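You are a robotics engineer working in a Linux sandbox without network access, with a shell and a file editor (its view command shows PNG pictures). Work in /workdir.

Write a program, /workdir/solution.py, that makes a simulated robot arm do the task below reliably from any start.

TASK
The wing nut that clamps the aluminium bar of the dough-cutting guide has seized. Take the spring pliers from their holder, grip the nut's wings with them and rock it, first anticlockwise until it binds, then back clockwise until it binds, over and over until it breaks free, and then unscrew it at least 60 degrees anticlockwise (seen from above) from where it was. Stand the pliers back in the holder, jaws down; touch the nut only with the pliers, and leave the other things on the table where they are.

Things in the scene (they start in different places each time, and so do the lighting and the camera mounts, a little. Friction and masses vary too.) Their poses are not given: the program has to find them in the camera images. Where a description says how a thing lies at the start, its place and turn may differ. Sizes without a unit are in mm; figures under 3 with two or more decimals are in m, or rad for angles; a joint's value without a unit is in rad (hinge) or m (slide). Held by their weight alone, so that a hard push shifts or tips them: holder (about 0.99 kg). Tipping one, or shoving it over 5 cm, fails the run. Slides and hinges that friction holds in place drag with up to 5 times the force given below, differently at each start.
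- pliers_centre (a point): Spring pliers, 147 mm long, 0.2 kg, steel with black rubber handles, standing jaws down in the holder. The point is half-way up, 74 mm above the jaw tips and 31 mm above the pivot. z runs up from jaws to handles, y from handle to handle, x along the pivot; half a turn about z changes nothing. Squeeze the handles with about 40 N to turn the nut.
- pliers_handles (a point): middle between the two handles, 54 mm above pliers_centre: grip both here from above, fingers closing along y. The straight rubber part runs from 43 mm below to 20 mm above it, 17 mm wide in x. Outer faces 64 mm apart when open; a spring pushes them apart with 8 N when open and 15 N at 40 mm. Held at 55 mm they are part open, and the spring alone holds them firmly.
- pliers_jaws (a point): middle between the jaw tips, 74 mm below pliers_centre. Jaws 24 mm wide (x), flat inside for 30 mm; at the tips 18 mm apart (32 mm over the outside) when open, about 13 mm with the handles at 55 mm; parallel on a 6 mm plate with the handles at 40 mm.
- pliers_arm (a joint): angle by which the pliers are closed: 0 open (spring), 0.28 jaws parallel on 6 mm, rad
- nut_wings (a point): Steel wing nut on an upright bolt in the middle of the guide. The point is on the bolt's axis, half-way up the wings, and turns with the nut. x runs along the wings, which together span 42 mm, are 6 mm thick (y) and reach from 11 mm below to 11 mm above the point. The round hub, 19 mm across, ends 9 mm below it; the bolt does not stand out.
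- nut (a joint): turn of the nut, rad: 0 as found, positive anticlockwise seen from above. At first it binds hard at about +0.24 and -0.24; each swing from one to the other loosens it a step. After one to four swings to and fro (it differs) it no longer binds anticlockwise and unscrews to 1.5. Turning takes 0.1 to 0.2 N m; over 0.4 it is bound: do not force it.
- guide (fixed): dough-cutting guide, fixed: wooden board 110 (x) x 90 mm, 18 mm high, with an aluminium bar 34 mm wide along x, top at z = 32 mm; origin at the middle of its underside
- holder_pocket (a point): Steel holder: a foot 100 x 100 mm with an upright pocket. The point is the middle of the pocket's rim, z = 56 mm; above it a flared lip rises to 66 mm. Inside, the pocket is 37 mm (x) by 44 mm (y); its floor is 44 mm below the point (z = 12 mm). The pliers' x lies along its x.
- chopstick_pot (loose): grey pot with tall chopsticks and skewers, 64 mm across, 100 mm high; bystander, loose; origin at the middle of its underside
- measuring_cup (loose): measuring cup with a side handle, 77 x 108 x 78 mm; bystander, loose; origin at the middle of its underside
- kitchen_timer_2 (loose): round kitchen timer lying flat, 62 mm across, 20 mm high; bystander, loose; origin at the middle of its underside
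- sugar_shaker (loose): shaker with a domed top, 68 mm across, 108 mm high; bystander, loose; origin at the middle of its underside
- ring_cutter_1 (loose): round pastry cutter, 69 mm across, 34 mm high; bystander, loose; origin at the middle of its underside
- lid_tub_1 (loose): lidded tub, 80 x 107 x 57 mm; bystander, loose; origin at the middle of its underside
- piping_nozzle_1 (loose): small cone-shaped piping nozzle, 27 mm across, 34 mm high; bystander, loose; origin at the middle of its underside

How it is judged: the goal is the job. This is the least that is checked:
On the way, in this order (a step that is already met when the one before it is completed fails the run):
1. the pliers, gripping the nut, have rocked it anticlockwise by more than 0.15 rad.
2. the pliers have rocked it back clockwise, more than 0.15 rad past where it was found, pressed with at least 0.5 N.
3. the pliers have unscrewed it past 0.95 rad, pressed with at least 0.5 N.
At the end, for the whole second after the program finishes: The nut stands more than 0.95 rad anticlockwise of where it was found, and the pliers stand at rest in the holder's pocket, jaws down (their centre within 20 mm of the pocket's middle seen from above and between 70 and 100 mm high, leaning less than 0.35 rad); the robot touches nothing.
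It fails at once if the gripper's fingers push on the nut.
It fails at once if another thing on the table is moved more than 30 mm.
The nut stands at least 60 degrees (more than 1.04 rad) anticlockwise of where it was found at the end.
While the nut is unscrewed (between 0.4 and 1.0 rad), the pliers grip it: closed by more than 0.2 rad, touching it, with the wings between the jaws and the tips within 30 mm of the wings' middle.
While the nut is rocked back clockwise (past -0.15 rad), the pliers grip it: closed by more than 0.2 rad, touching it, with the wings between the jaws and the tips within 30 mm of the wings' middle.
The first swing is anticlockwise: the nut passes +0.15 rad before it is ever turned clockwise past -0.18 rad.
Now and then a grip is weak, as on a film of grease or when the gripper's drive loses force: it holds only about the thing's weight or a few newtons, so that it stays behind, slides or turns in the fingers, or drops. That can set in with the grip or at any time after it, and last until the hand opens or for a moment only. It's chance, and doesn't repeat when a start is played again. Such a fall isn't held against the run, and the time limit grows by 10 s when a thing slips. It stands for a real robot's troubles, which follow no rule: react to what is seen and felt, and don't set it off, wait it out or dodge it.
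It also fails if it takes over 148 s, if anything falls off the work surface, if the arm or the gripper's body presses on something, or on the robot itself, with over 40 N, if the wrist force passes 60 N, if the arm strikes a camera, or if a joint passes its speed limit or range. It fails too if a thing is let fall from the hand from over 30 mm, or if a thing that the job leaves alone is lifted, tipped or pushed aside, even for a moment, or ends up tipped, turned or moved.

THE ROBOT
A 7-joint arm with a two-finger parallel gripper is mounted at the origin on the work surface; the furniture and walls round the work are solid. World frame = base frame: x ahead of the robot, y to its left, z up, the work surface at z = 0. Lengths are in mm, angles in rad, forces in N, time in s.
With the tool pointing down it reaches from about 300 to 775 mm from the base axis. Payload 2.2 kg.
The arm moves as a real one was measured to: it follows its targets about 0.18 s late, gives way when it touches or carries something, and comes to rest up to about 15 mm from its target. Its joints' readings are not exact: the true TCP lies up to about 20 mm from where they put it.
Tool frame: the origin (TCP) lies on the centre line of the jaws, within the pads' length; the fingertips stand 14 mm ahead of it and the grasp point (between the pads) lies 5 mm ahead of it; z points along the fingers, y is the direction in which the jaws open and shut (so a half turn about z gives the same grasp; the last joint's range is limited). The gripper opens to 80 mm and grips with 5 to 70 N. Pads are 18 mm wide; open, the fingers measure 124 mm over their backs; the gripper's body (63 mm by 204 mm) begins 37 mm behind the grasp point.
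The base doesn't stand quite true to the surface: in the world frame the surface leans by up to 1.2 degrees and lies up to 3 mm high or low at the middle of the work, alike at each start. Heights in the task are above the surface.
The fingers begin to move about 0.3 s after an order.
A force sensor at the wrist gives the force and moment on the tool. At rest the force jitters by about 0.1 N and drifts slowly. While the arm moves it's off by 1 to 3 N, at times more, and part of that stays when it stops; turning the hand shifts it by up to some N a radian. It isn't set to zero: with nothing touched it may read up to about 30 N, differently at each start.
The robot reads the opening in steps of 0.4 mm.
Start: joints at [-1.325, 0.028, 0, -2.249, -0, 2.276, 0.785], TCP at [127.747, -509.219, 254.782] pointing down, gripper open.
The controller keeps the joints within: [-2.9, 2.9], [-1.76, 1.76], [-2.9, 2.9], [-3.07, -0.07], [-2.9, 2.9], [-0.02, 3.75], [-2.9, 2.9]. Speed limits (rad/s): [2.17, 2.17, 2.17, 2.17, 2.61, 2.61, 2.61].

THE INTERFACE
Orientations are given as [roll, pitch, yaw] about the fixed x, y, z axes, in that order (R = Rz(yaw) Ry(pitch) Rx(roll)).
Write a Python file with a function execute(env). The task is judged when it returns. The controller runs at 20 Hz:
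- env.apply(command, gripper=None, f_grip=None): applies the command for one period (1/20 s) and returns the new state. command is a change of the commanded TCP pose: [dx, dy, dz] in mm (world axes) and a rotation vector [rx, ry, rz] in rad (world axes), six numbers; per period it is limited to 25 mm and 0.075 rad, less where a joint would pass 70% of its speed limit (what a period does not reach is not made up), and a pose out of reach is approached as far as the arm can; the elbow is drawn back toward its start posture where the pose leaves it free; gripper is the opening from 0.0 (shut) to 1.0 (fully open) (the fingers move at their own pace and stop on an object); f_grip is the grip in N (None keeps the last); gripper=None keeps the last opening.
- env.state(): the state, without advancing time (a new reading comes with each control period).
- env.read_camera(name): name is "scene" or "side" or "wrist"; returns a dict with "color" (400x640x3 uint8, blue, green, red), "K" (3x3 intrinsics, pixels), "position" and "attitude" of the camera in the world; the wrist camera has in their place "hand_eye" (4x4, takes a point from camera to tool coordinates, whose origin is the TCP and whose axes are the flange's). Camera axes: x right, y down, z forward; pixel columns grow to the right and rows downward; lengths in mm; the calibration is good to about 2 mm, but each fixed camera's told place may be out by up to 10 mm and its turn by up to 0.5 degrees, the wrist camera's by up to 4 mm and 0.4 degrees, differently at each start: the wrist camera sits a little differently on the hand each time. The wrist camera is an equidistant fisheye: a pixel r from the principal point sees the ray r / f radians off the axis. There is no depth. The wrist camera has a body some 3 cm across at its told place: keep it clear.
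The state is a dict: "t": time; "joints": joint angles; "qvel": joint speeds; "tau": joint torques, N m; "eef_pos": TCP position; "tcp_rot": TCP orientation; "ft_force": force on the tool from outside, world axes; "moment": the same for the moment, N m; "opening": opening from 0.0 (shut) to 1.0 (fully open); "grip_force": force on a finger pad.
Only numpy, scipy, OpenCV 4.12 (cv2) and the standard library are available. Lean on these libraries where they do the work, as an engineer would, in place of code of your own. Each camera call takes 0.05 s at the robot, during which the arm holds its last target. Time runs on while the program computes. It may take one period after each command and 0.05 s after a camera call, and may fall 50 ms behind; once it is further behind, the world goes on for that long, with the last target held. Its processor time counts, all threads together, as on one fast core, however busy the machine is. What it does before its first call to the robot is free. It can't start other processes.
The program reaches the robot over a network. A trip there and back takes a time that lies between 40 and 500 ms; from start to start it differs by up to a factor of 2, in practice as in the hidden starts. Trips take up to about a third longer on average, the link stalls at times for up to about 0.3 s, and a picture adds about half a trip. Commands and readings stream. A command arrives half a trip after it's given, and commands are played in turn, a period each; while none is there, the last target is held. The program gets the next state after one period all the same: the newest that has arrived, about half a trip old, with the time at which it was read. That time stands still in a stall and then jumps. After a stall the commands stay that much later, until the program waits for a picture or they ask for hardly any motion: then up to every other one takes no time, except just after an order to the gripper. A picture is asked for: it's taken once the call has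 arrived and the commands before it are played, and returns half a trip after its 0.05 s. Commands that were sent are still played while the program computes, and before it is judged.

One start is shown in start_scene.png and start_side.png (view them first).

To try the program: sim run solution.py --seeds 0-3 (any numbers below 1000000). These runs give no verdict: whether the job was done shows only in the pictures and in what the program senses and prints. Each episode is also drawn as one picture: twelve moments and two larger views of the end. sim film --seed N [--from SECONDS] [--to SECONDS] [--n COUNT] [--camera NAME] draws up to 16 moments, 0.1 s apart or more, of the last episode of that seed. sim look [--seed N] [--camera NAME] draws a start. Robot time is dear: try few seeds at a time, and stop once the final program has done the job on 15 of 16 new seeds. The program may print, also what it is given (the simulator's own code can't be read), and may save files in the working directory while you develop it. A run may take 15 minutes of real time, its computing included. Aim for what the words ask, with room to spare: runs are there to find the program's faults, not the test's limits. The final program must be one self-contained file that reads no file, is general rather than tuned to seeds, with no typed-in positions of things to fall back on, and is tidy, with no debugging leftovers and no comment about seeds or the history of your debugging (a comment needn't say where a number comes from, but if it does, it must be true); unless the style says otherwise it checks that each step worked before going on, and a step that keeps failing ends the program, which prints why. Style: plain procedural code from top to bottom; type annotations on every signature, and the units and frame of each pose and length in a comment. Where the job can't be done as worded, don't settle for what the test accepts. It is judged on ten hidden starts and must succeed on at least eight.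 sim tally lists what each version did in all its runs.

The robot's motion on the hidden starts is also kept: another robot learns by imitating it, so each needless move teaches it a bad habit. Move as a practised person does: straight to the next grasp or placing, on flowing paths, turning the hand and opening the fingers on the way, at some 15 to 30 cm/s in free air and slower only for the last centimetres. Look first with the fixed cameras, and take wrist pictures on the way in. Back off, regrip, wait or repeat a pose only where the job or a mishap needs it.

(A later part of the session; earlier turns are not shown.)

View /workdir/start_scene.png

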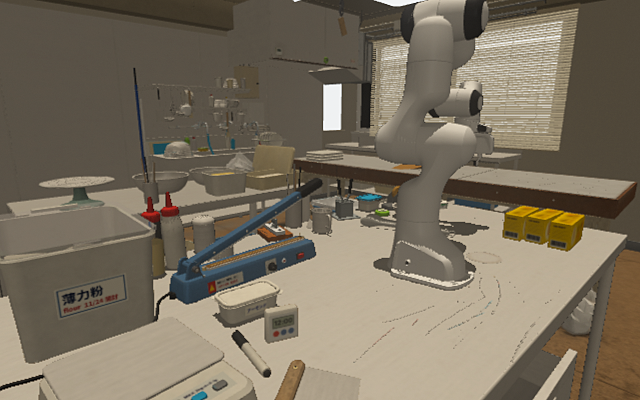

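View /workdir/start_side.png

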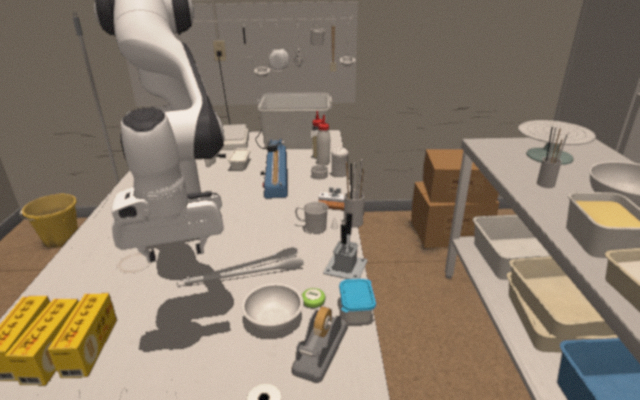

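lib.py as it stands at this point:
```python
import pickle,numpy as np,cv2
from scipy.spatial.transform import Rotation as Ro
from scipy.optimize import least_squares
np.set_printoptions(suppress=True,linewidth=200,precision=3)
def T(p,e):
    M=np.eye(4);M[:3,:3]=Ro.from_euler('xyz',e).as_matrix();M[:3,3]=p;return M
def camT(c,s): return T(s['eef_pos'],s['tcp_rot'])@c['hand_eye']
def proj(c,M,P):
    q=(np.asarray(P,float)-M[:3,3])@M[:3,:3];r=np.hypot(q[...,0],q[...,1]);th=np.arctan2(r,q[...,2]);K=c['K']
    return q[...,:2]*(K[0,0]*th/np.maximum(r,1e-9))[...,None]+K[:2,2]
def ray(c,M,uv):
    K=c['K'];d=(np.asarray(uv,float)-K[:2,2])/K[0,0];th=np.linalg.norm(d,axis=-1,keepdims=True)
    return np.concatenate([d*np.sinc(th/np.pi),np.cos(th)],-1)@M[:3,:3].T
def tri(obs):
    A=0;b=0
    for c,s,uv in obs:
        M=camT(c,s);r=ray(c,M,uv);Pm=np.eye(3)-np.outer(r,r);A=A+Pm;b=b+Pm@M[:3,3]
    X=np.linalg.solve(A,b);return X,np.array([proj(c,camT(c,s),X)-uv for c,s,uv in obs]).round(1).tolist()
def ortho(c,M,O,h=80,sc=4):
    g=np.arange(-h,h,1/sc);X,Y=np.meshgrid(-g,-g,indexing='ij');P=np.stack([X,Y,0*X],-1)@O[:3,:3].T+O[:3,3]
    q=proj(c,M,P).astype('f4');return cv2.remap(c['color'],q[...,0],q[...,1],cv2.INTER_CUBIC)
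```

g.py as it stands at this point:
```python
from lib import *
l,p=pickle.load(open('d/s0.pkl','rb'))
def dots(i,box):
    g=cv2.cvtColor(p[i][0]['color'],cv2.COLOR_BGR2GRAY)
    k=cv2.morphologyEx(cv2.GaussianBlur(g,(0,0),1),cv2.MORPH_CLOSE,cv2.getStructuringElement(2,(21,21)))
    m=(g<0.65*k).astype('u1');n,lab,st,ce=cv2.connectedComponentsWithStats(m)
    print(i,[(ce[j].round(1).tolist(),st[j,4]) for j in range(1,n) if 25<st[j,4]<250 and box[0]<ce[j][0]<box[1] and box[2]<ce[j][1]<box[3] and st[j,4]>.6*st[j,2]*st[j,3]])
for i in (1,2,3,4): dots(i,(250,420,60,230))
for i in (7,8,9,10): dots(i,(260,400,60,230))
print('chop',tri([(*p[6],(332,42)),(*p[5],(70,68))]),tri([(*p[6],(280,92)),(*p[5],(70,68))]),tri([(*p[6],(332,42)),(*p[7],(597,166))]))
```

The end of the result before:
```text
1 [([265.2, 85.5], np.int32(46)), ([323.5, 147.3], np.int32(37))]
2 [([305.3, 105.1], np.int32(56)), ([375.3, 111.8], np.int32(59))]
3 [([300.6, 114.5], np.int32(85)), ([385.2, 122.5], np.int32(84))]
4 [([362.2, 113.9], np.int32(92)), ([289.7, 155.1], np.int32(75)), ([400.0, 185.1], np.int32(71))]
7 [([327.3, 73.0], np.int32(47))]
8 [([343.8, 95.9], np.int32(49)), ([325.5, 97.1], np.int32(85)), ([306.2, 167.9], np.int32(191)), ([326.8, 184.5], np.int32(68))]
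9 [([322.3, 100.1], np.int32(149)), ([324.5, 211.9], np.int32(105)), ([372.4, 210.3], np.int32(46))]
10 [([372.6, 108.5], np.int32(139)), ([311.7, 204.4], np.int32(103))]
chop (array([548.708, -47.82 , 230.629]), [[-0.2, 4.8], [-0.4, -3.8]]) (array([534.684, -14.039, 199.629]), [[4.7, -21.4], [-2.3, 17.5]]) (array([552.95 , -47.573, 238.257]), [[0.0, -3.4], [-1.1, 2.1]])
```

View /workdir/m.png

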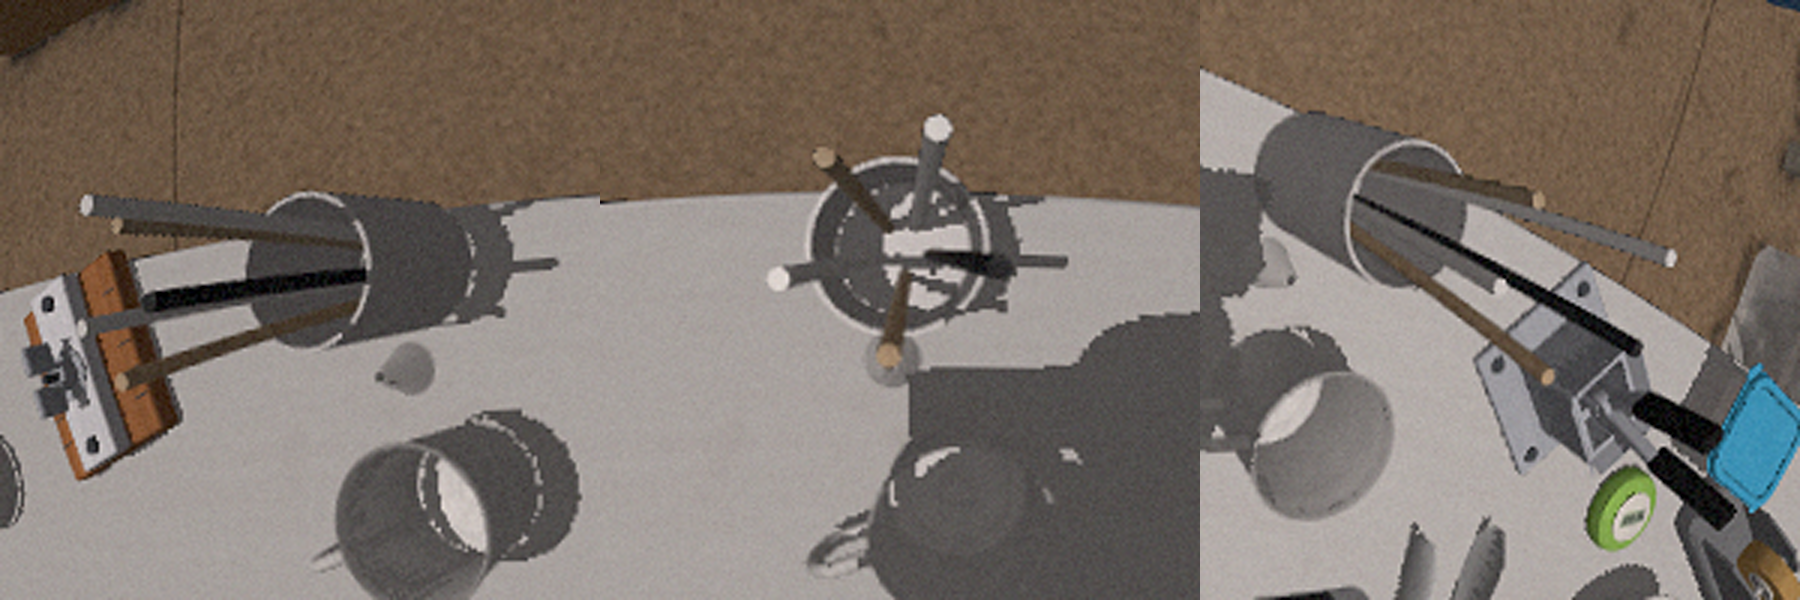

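```bash
cd /workdir; cat > g.py <<'E'
from lib import *
l,p=pickle.load(open('d/s0.pkl','rb'))
print('screws holder',tri([(*p[1],(265.2,85.5)),(*p[2],(305.3,105.1)),(*p[3],(300.6,114.5)),(*p[4],(362.2,113.9))]),tri([(*p[2],(375.3,111.8)),(*p[3],(385.2,122.5)),(*p[4],(400,185.1))]))
print('guide',tri([(*p[7],(327.3,73)),(*p[8],(325.5,97.1)),(*p[9],(322.3,100.1)),(*p[10],(372.6,108.5))]),tri([(*p[8],(326.8,184.5)),(*p[9],(324.5,211.9)),(*p[10],(311.7,204.4))]))
def verts(sg,q,sh):
    t,z0,z1,w,rr=sh
    V=np.array([[x,y,z] for x in(-w+rr,w-rr) for y in (20-t+rr,20-rr) for z in (z0+rr,z1-rr)])
    V=V@Ro.from_euler('x',-(0.28-q)/2).as_matrix().T
    V[:,1]*=sg;V[:,2]-=85;return V
ang=np.arange(32)*np.pi/16;D=np.stack([np.cos(ang),np.sin(ang)],1)
obs={}
for i in range(1,7):
    c,s=p[i];g=c['color'].max(2).astype('f4');g=cv2.GaussianBlur(g,(0,0),.7)
    G=cv2.resize(g,None,fx=4,fy=4,interpolation=cv2.INTER_LINEAR)
    M=camT(c,s);O=T([478,-260,140],[0,0,-.55])
    m=(G<40).astype('u1');m=cv2.morphologyEx(m,cv2.MORPH_OPEN,np.ones((9,9)));n,lab,st,ce=cv2.connectedComponentsWithStats(m)
    o=[]
    for sg in(1,-1):
        u=proj(c,M,verts(sg,0,(10,42,105,8.5,0))@O[:3,:3].T+O[:3,3]).mean(0)
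        j=min([j for j in range(1,n) if st[j,4]>1600],key=lambda j:np.linalg.norm(ce[j]/4-u))
        pts=(np.argwhere(lab==j)[:,::-1]+.5)/4-.5;o.append((pts@D.T).max(0))
    obs[i]=o
    print(i,np.percentile(g[lab[::4,::4]==j],[10,50,90]))
def res(i,x,sh):
    c,s=p[i];M=camT(c,s);O=T(x[:3],[x[4],x[5],x[3]]);r=[]
    for k,sg in enumerate((1,-1)):
        V=verts(sg,0,sh)@O[:3,:3].T+O[:3,3]
        u=proj(c,M,V);rad=sh[4]*310/np.linalg.norm(V-M[:3,3],axis=1)
        r.append((u@D.T+rad[:,None]).max(0)-obs[i][k])
    return np.concatenate(r+[x[4:]/.03*.3])
I=[1,2,3,4,5]
f=least_squares(lambda z:np.concatenate([res(i,z[5+6*k:11+6*k],z[:5]) for k,i in enumerate(I)]),np.r_[10,42,105,8.5,1,np.tile([478,-260,140,-.55,0,0],len(I))],loss='soft_l1',f_scale=.5)
print(f.x[:5],f.x[5:].reshape(-1,6),f.fun.std())
for sh in (f.x[:5],):
  for i in range(1,7):
    g=least_squares(lambda x:res(i,x,sh),[478,-260,140,-.55,0,0]);print(g.x,g.fun.std(),np.sqrt(np.diag(np.linalg.inv(g.jac.T@g.jac)))*.5)
ims=[]
for i,z in ((9,18),(9,32),(10,32)):
    c,s=p[i];ims.append(ortho(c,camT(c,s),T([487,172,z],[0,0,.3])))
cv2.imwrite('m.png',np.hstack(ims))
E
python3 g.py
```

View /workdir/m.png

```text
screws holder (array([ 537.639, -254.821,   23.361]), [[-0.4, -0.8], [0.0, 0.3], [0.6, -0.2], [-0.9, 0.4]]) (array([ 498.011, -317.174,   28.932]), [[-0.3, -0.1], [0.3, -0.2], [-0.1, 0.2]])
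guide (array([543.216, 200.802,  40.441]), [[-0.1, 0.3], [-0.8, 0.0], [0.8, -0.5], [0.4, 0.1]]) (array([461.128, 172.776,  39.644]), [[-0.6, 0.1], [0.7, 0.0], [0.1, -0.1]])
1 [ 7.666 11.33  30.794]
2 [ 8.981 11.985 22.522]
3 [ 9.337 12.779 17.793]
4 [ 8.547 12.021 16.974]
5 [10.459 15.257 29.237]
6 [ 9.256 12.961 21.974]
[  8.83   41.686 104.855   8.405   3.637] [[ 483.475 -260.385  149.232   -0.558   -0.009   -0.039]
 [ 484.067 -260.819  150.434   -0.557   -0.018   -0.031]
 [ 483.975 -260.066  150.968   -0.556   -0.023   -0.035]
 [ 485.374 -261.622  152.053   -0.548   -0.025   -0.032]
 [ 483.474 -263.371  148.805   -0.56    -0.018   -0.032]] 0.2977282246193259
[ 483.485 -260.387  149.222   -0.558   -0.009   -0.037] 0.33985506638166973 [0.087 0.125 0.638 0.003 0.003 0.003]
[ 484.113 -260.822  150.493   -0.558   -0.019   -0.031] 0.2809466812338349 [0.136 0.083 0.42  0.003 0.003 0.003]
[ 483.999 -260.07   150.984   -0.556   -0.023   -0.034] 0.3217936294405131 [0.112 0.068 0.225 0.002 0.002 0.002]
[ 485.362 -261.632  152.014   -0.548   -0.025   -0.032] 0.2092178867499109 [0.105 0.08  0.253 0.002 0.002 0.002]
[ 483.457 -263.371  148.682   -0.559   -0.017   -0.033] 0.28202452050522153 [0.111 0.099 0.77  0.003 0.003 0.003]
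[ 489.908 -258.672  151.777   -0.548   -0.031   -0.042] 0.38315802815089867 [0.137 0.736 0.971 0.004 0.004 0.004]
```

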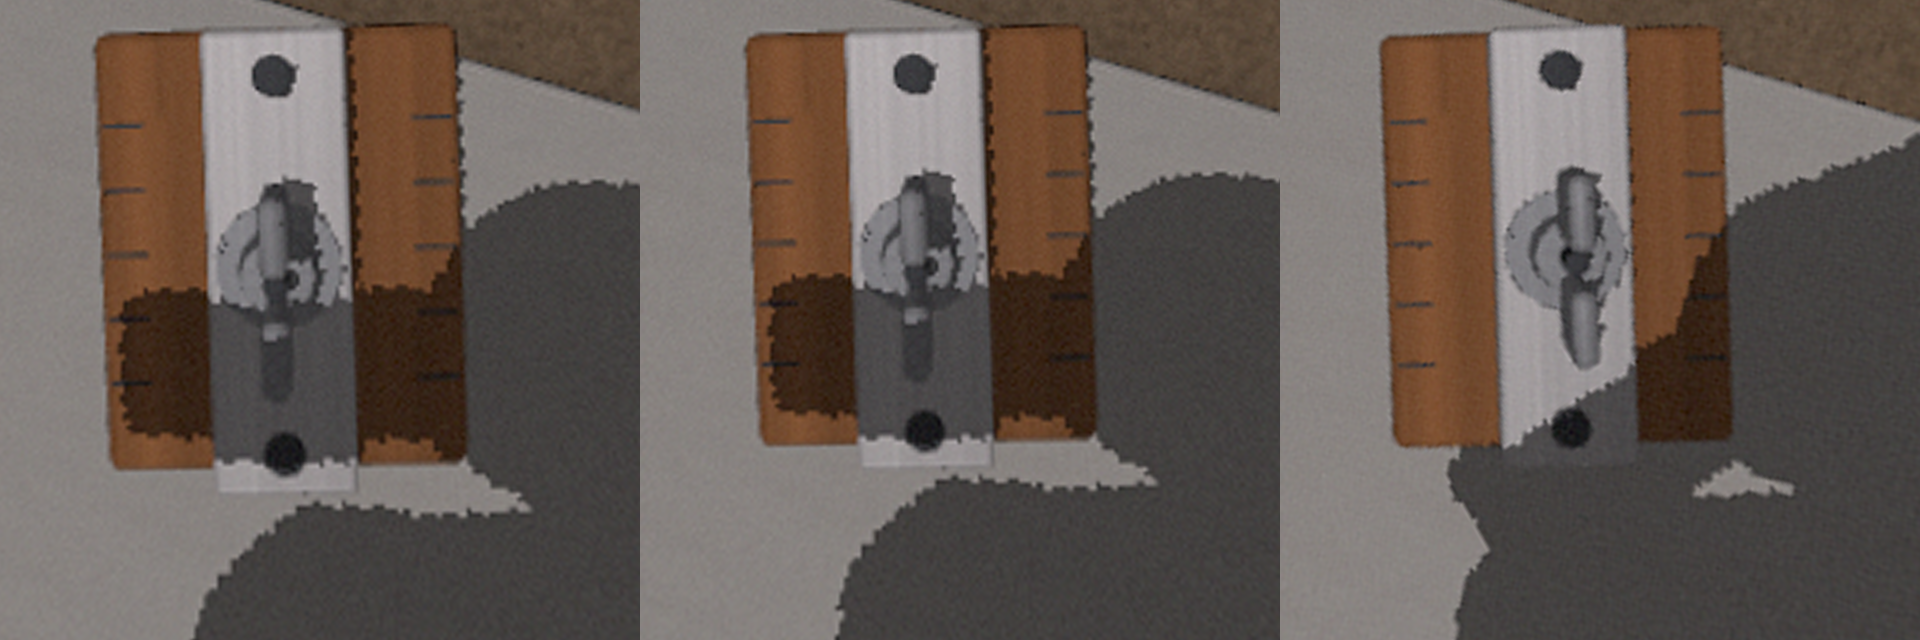

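```bash
cd /workdir; mkdir -p looks; for s in $(seq 0 59); do for c in side scene; do f=$(sim look --seed $s --camera $c | awk '{print $2}'); mv $f looks/${c}_$s.png; done; done; for s in $(seq 0 11); do f=$(sim look --seed $s --camera wrist | awk '{print $2}'); mv $f looks/wrist_$s.png; done; rm -f pics/look_*
cat > reg.py <<'E'
from lib import *
d=pickle.load(open('c0.pkl','rb'));out={}
sift=cv2.SIFT_create(contrastThreshold=.015)
def feat(im): return sift.detectAndCompute(cv2.normalize(cv2.cvtColor(im,6),None,0,255,32),None)
for n in('side','scene'):
    k0,d0=feat(d[n]['color'])
    for s in range(60):
        im=cv2.imread(f'looks/{n}_{s}.png');k,de=feat(im)
        m=[a for a,b in cv2.BFMatcher().knnMatch(de,d0,k=2) if a.distance<.75*b.distance]
        A=np.array([k[a.queryIdx].pt for a in m]);B=np.array([k0[a.trainIdx].pt for a in m])
        ok=(B[:,1]>130)&(B[:,0]<420) if n=='side' else B[:,1]>140
        H,inl=cv2.estimateAffinePartial2D(A[ok],B[ok],ransacReprojThreshold=4)
        c=dict(d[n]);c['color']=cv2.warpAffine(im,H,(640,400),flags=cv2.INTER_CUBIC,borderMode=1);out[n,s]=c
pickle.dump(out,open('d/looks.pkl','wb'))
im=[cv2.resize(out['scene',i]['color'][150:270,210:410],None,fx=2.4,fy=2.4,interpolation=cv2.INTER_CUBIC) for i in range(16)]
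cv2.imwrite('m.png',np.vstack([np.hstack(im[i*4:i*4+4]) for i in range(4)]))
im=[cv2.resize((cv2.imread(f'looks/wrist_{i}.png')[255:375,170:530]*2.).clip(0,255).astype('u1'),None,fx=2.6,fy=2.6,interpolation=cv2.INTER_CUBIC) for i in range(8)]
cv2.imwrite('m2.png',np.vstack([np.hstack(im[i*2:i*2+2]) for i in range(4)]))
E
python3 reg.py
```

View /workdir/m.png

View /workdir/m2.png

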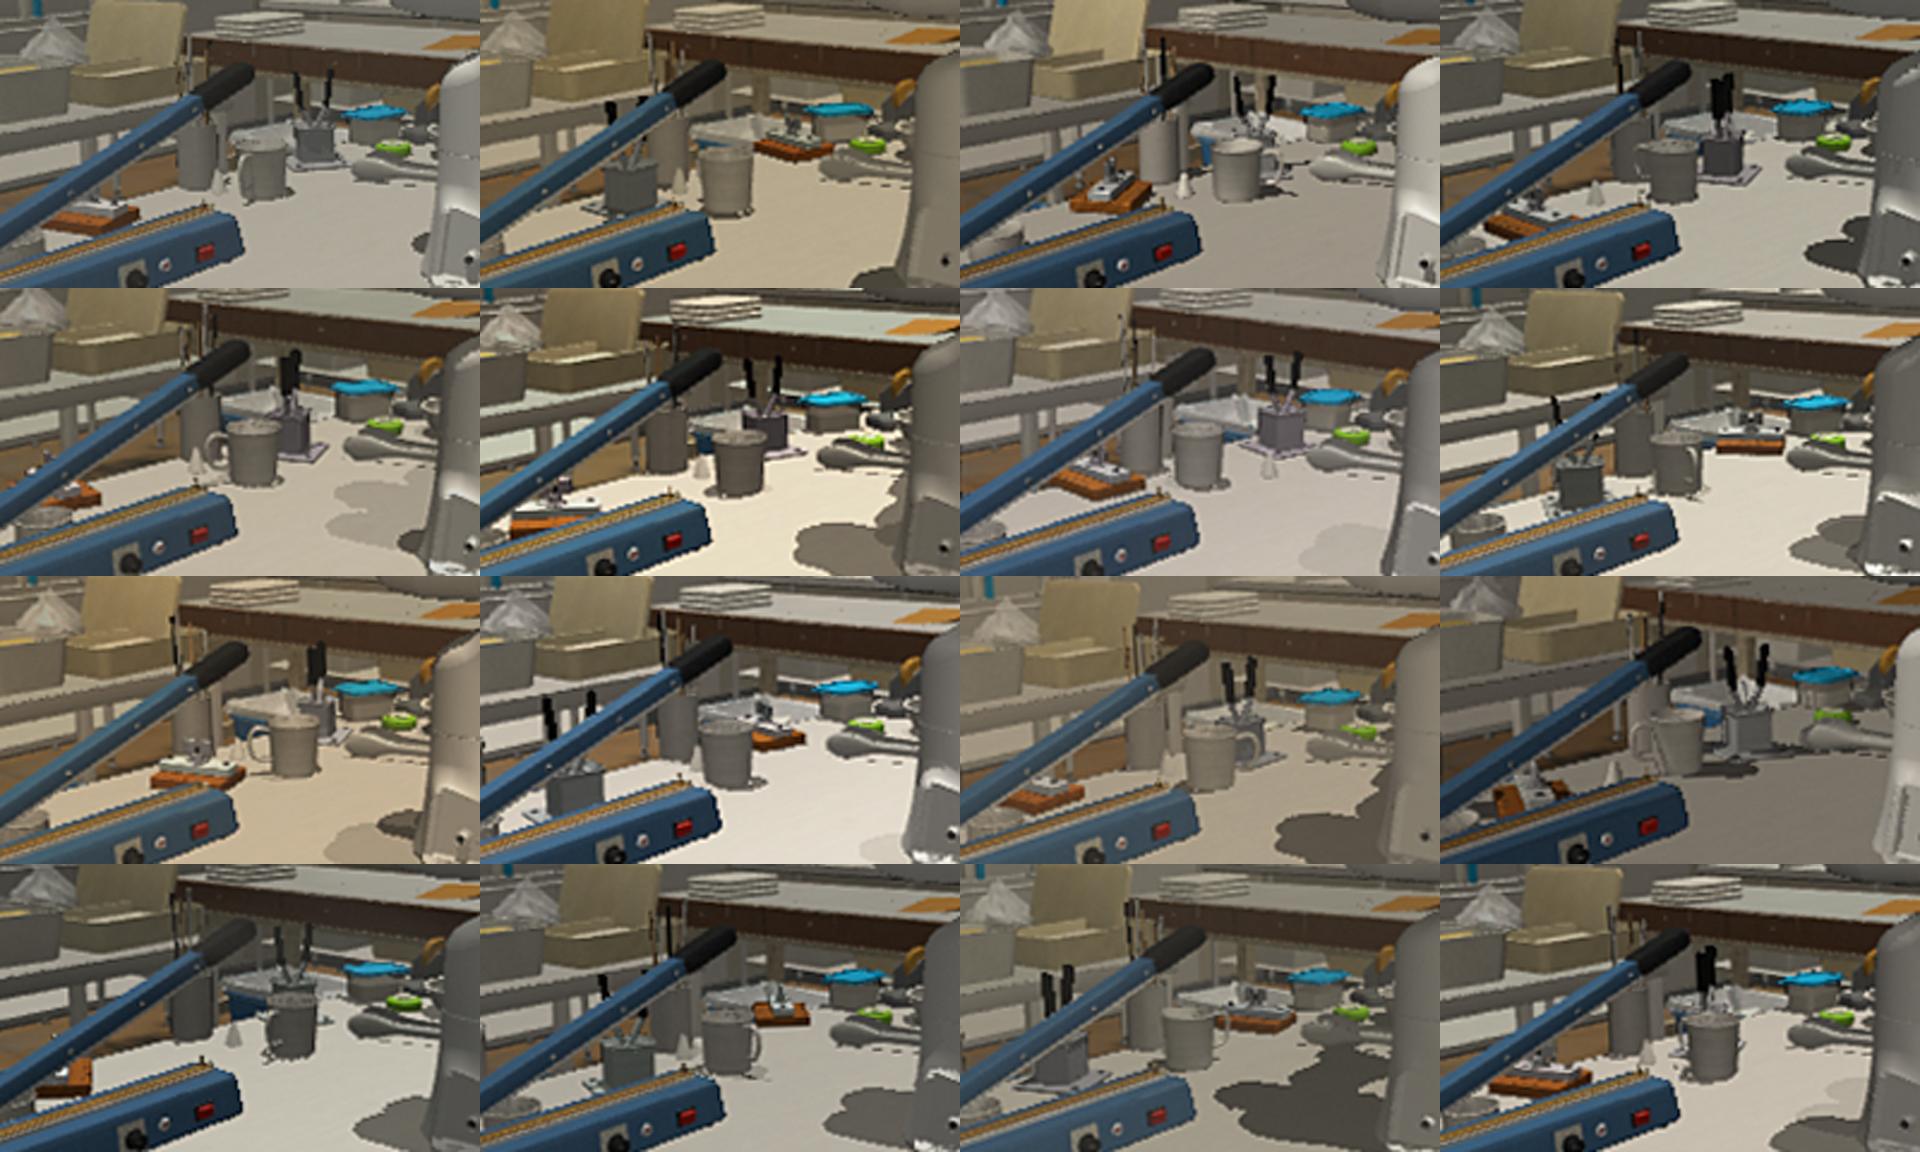

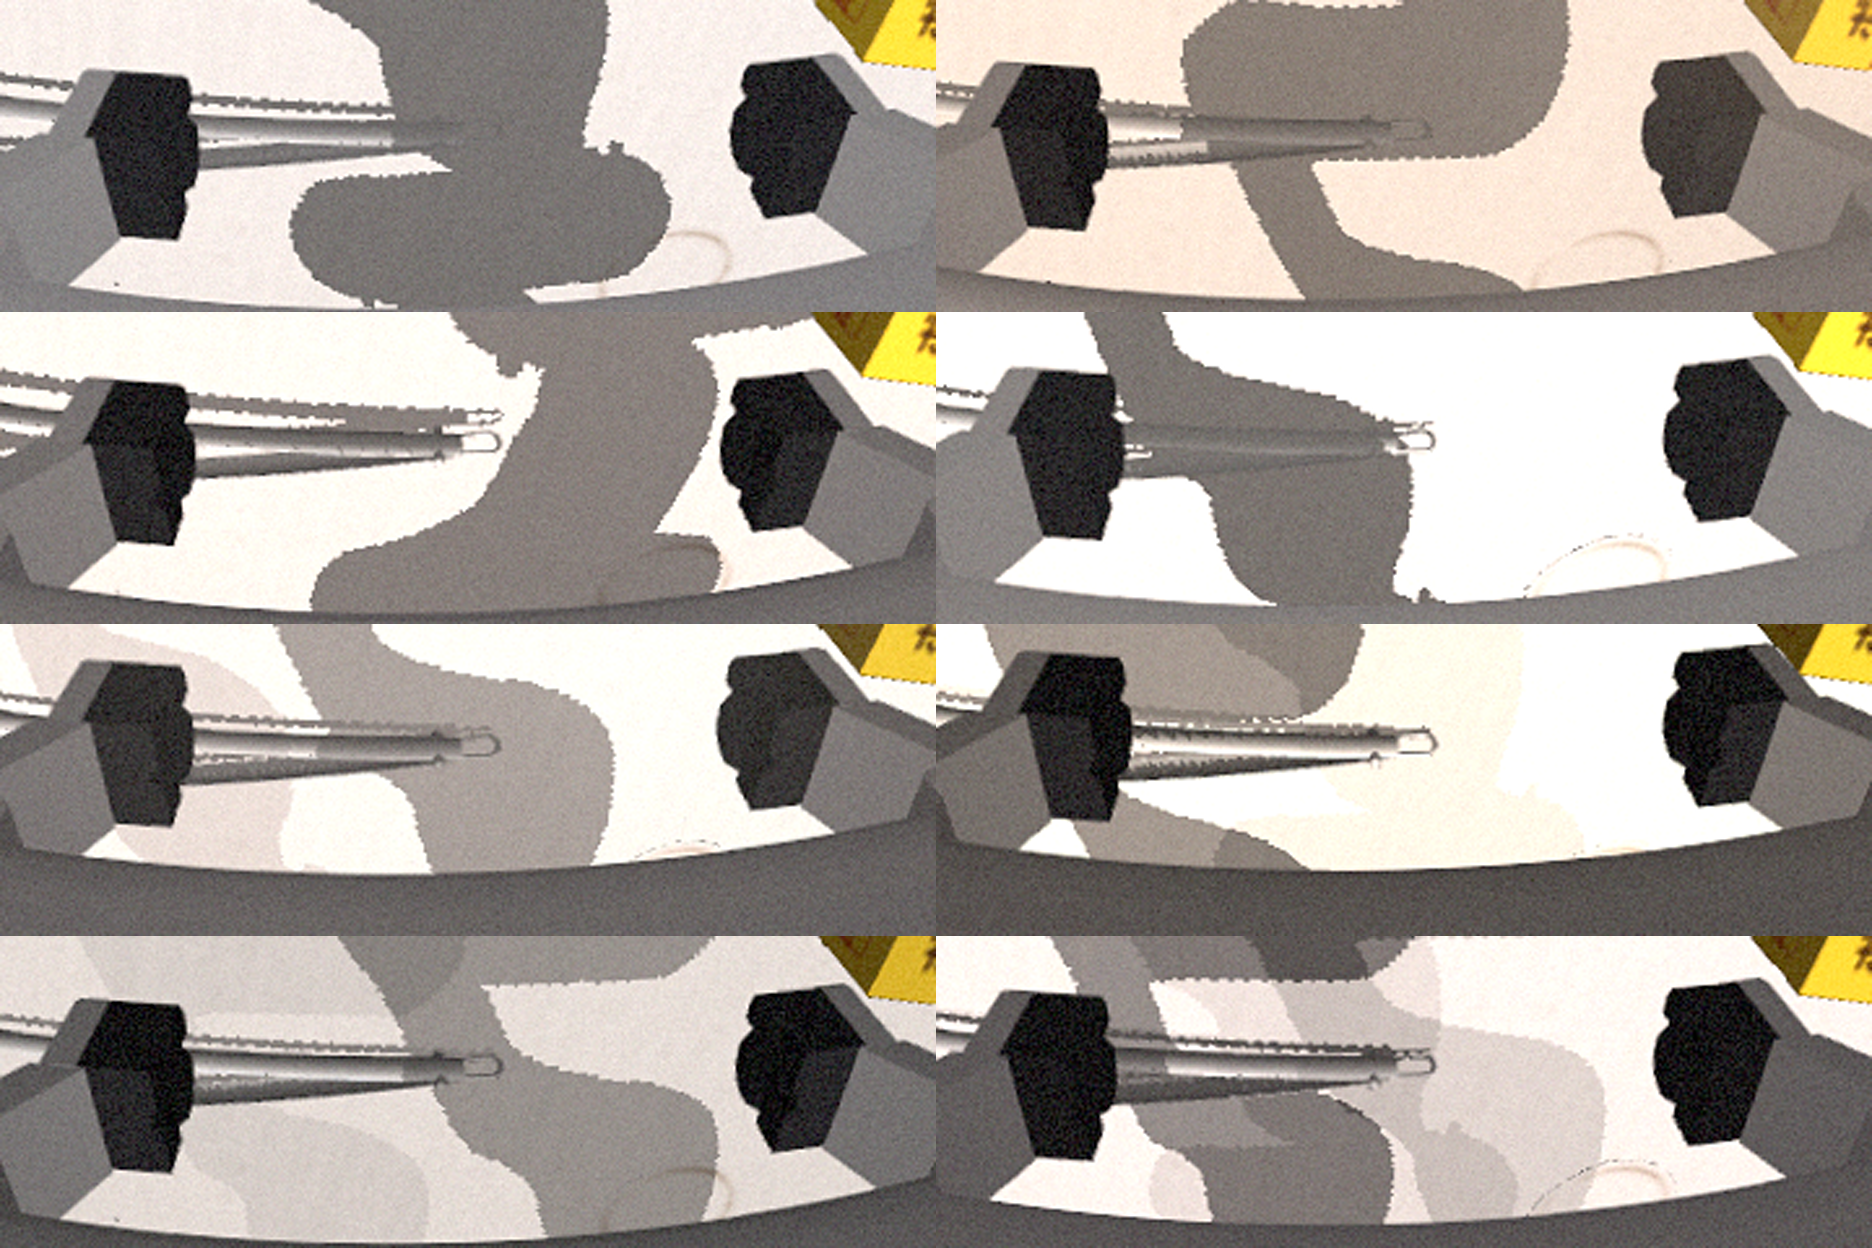

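```bash
cd /workdir; cat > coarse.py <<'E'
from lib import *
import time
def pin(c,P):
    q=(P-c['position'])@Ro.from_euler('xyz',c['attitude']).as_matrix()@c['K'].T
    return (q[...,:2]/np.maximum(q[...,2:],1)).astype('f4')
def samp(im,uv):
    return cv2.remap(im,uv.reshape(len(uv),-1,2),None,cv2.INTER_LINEAR).reshape(uv.shape[:-1])
def grid(step):
    x,y=np.meshgrid(np.arange(300,700,step),np.arange(-450,450,step),indexing='ij')
    return np.stack([x,y,0*x],-1).astype(float)
def pliers(c):
    L=np.log(c['color'].astype('f4').mean(2)+8);L=cv2.GaussianBlur(L,(0,0),.7)
    D=cv2.morphologyEx(L,cv2.MORPH_CLOSE,np.ones((1,15)))-L
    G=grid(4.).reshape(-1,3);G=G[samp(cv2.dilate(D,np.ones((15,25))),pin(c,G[:,None]+[0,0,128]))[:,0]>.5]
    best=[]
    for yaw in np.arange(-np.pi/2,np.pi/2,np.pi/18):
        z=np.array([103,116,129,142,154,175,80.]);y=27.5+(z-140)*.14
        P=np.concatenate([np.stack([-np.sin(yaw)*y*s,np.cos(yaw)*y*s,z],1) for s in(1,-1)])
        v=samp(D,pin(c,G[:,None]+P)).reshape(-1,2,7)
        sc=v[:,:,:5].mean((1,2))+.5*v[:,:,:5].min((1,2))-.5*v[:,:,5:].min(1).mean(1)
        i=sc.argmax();best.append((sc[i],G[i,0],G[i,1],yaw,sc))
    b=max(best,key=lambda b:b[0]);far=np.hypot(G[:,0]-b[1],(G[:,1]-b[2])/2)>45
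    return np.r_[b[:4],max(x[4][far].max() for x in best)]
def orange(im):
    f=cv2.GaussianBlur(im.astype('f4'),(0,0),.8)+4
    l=np.log(f);l-=np.median(l[200:].reshape(-1,3)[::7]-l[200:,:,1:2].reshape(-1,1)[::7],0)*0
    return l[...,2]-l[...,1],l[...,1]-l[...,0]
def guide(cs):
    G=grid(6.);tot=[]
    for c in cs:
        a,b=orange(c['color']);m=(np.clip((a-.33)/.15,0,1)*(b>.15)*(b<a*1.6)).astype('f4')
        v=samp(m,pin(c,G+[0,0,12]))
        tot.append(cv2.GaussianBlur(v,(0,0),5))
    S=np.sqrt((tot[0]+.02)*(tot[1]+.02));i=np.unravel_index(S.argmax(),S.shape)
    far=np.linalg.norm(G-G[i],axis=-1)>140
    return np.r_[S[i],G[i][:2],S[far].max(),tot[0][i],tot[1][i]]
if __name__=='__main__':
    o=pickle.load(open('d/looks.pkl','rb'));ims=[]
    for s in range(60):
        c=o['side',s];t=time.time();p=pliers(c);g=guide([c,o['scene',s]]);print(s,p.round(2),g.round(2),round(time.time()-t,2))
        im=cv2.resize(c['color'][140:310,280:400],None,fx=1.6,fy=1.6)
        for P,col in(([p[1],p[2],6],(0,255,0)),([g[1],g[2],30],(0,0,255))):
            u=(pin(c,np.array(P))-[280,140])*1.6;cv2.circle(im,(int(u[0]),int(u[1])),4,col,-1)
        cv2.putText(im,str(s),(2,14),0,.5,(0,255,255));ims.append(im)
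    cv2.imwrite('m.png',np.vstack([np.hstack(ims[i*10:i*10+10]) for i in range(6)]))
E
python3 coarse.py
```

View /workdir/m.png

```text
0 [   1.73  480.   -258.     -0.52    0.53] [  0.13 450.   186.     0.02   0.05   0.21] 0.08
1 [  1.91 448.    54.     0.     0.61] [   0.35  462.   -312.      0.06    0.25    0.42] 0.06
2 [   1.72  444.   -178.     -0.7     0.67] [  0.18 450.    66.     0.03   0.13   0.21] 0.08
3 [   1.7   436.   -154.      0.35    0.51] [  0.13 426.   210.     0.02   0.08   0.14] 0.06
4 [   1.36  440.   -166.      0.52    0.5 ] [  0.22 486.   204.     0.02   0.12   0.31] 0.06
5 [   1.76  476.   -226.     -0.17    0.67] [  0.13 426.   228.     0.03   0.21   0.06] 0.12
6 [   2.44  460.   -270.     -0.17    0.74] [  0.15 486.    84.     0.03   0.04   0.38] 0.06
7 [  1.04 444.   110.    -0.52   0.4 ] [   0.17  480.   -258.      0.02    0.06    0.34] 0.09
8 [   1.1   456.   -270.      0.35    0.41] [  0.15 414.    48.     0.02   0.06   0.27] 0.05
9 [  0.93 416.   198.    -0.17   0.53] [   0.12  456.   -216.      0.03    0.05    0.19] 0.06
10 [   0.77  436.   -150.      0.      0.23] [  0.1  432.   228.     0.02   0.     0.47] 0.04
11 [   0.89  408.   -138.     -0.35    0.33] [  0.07 432.   246.     0.03   0.     0.22] 0.05
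12 [   1.83  488.   -214.     -0.35    0.77] [  0.25 456.   228.     0.04   0.17   0.32] 0.08
13 [  1.44 416.   134.    -0.35   0.66] [   0.29  486.   -252.      0.04    0.17    0.41] 0.06
14 [  1.52 500.   166.     0.35   0.65] [   0.22  486.   -240.      0.02    0.19    0.21] 0.13
15 [   1.89  432.   -114.      0.52    0.63] [  0.18 444.   168.     0.03   0.1    0.23] 0.1
16 [  1.82 452.   170.    -0.35   0.78] [   0.29  462.   -270.      0.03    0.25    0.29] 0.09
17 [   1.58  492.   -238.      0.35    0.52] [  0.1  456.   192.     0.03   0.05   0.13] 0.08
18 [  1.27 488.   118.    -0.52   0.62] [   0.36  408.   -126.      0.03    0.23    0.52] 0.09
19 [  1.37 448.   222.    -0.7    0.64] [   0.25  474.   -264.      0.02    0.29    0.18] 0.1
20 [  1.6  416.   158.    -0.17   0.81] [   0.21  432.   -222.      0.03    0.13    0.27] 0.14
21 [  1.55 400.   126.     0.17   0.79] [   0.23  480.   -204.      0.02    0.23    0.19] 0.1
22 [  0.81 468.   114.     0.17   0.4 ] [   0.1   474.   -144.      0.02    0.09    0.08] 0.07
23 [   1.79  480.   -214.     -0.52    0.54] [  0.26 444.   174.     0.03   0.2    0.3 ] 0.05
24 [   2.43  428.   -294.     -0.35    0.82] [  0.1  444.    60.     0.03   0.09   0.08] 0.09
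25 [   1.44  444.   -306.     -0.17    0.44] [  0.11 450.    96.     0.04   0.03   0.19] 0.05
26 [   1.91  460.   -170.      0.35    0.66] [  0.06 474.   132.     0.03   0.09   0.01] 0.07
27 [  1.66 512.   162.    -0.17   0.73] [   0.4   480.   -246.      0.06    0.26    0.54] 0.09
28 [   1.78  444.   -154.      0.7     0.6 ] [  0.1  486.    66.     0.02   0.02   0.25] 0.06
29 [  1.06 480.   110.     0.17   0.44] [   0.12  462.   -246.      0.02    0.05    0.18] 0.06
30 [   1.77  452.   -162.      0.17    0.55] [  0.21 462.   144.     0.03   0.1    0.33] 0.11
31 [  1.3  452.   162.     0.7    0.66] [   0.34  510.   -306.      0.03    0.24    0.42] 0.13
32 [  1.11 504.   166.     0.     0.51] [   0.21  504.   -258.      0.04    0.09    0.39] 0.08
33 [  1.01 484.    74.     0.     0.4 ] [   0.09  360.   -114.      0.02    0.      0.33] 0.06
34 [  0.98 476.    66.    -0.35   0.43] [   0.28  480.   -258.      0.02    0.18    0.38] 0.06
35 [  1.72 436.    34.    -0.52   0.74] [   0.15  462.   -120.      0.03    0.18    0.09] 0.09
36 [   1.15  488.   -218.      0.      0.35] [  0.14 438.   156.     0.02   0.11   0.14] 0.06
37 [   1.46  448.   -326.      0.35    0.4 ] [  0.08 468.    66.     0.03   0.03   0.11] 0.05
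38 [   1.8   460.   -194.      0.7     0.72] [  0.26 444.   174.     0.03   0.28   0.2 ] 0.1
39 [  0.85 412.   210.     0.     0.46] [   0.2   492.   -216.      0.02    0.09    0.33] 0.05
40 [  1.94 432.    58.     0.     0.7 ] [   0.29  432.   -234.      0.03    0.26    0.28] 0.11
41 [  0.95 488.   134.    -0.52   0.46] [   0.24  438.   -210.      0.02    0.14    0.34] 0.06
42 [  1.57 480.   130.    -0.35   0.83] [   0.24  444.   -174.      0.02    0.19    0.25] 0.11
43 [   1.58  452.   -186.      0.87    0.6 ] [  0.13 462.   126.     0.03   0.05   0.21] 0.09
44 [   0.95  440.   -174.      0.      0.29] [  0.07 432.   120.     0.03   0.     0.18] 0.05
45 [   2.12  440.   -170.      0.35    0.59] [  0.37 462.   180.     0.03   0.28   0.44] 0.06
46 [   1.35  492.   -278.      0.17    0.43] [  0.15 480.    90.     0.03   0.04   0.36] 0.04
47 [   1.7   472.   -198.     -0.52    0.56] [  0.25 474.    78.     0.03   0.1    0.52] 0.07
48 [   1.69  424.   -154.      0.35    0.54] [  0.26 462.   102.     0.03   0.19   0.29] 0.06
49 [   0.8   444.   -202.      0.17    0.31] [  0.11 468.   132.     0.02   0.01   0.39] 0.05
50 [   1.57  476.   -190.      0.52    0.52] [  0.15 420.   168.     0.02   0.1    0.17] 0.08
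51 [  1.41 484.   110.    -0.35   0.63] [   0.45  486.   -276.      0.03    0.27    0.69] 0.08
52 [  1.7  428.    58.    -0.17   0.58] [   0.19  408.   -162.      0.03    0.19    0.15] 0.09
53 [  1.21 476.   266.     0.87   0.62] [   0.42  486.   -204.      0.02    0.3     0.53] 0.09
54 [  1.6  400.   126.    -0.52   0.73] [   0.3   492.   -222.      0.02    0.29    0.27] 0.08
55 [  1.32 452.   102.     0.     0.51] [   0.17  492.   -246.      0.02    0.16    0.13] 0.07
56 [   1.98  444.   -218.      0.52    0.57] [  0.09 420.   246.     0.02   0.06   0.09] 0.05
57 [   1.82  480.   -206.     -0.52    0.61] [  0.34 450.    84.     0.05   0.25   0.4 ] 0.06
58 [  1.59 496.   110.    -0.17   0.75] [   0.29  528.   -258.      0.05    0.27    0.28] 0.07
59 [  1.7  480.   182.    -0.17   0.64] [   0.16  444.   -216.      0.04    0.11    0.19] 0.1
```

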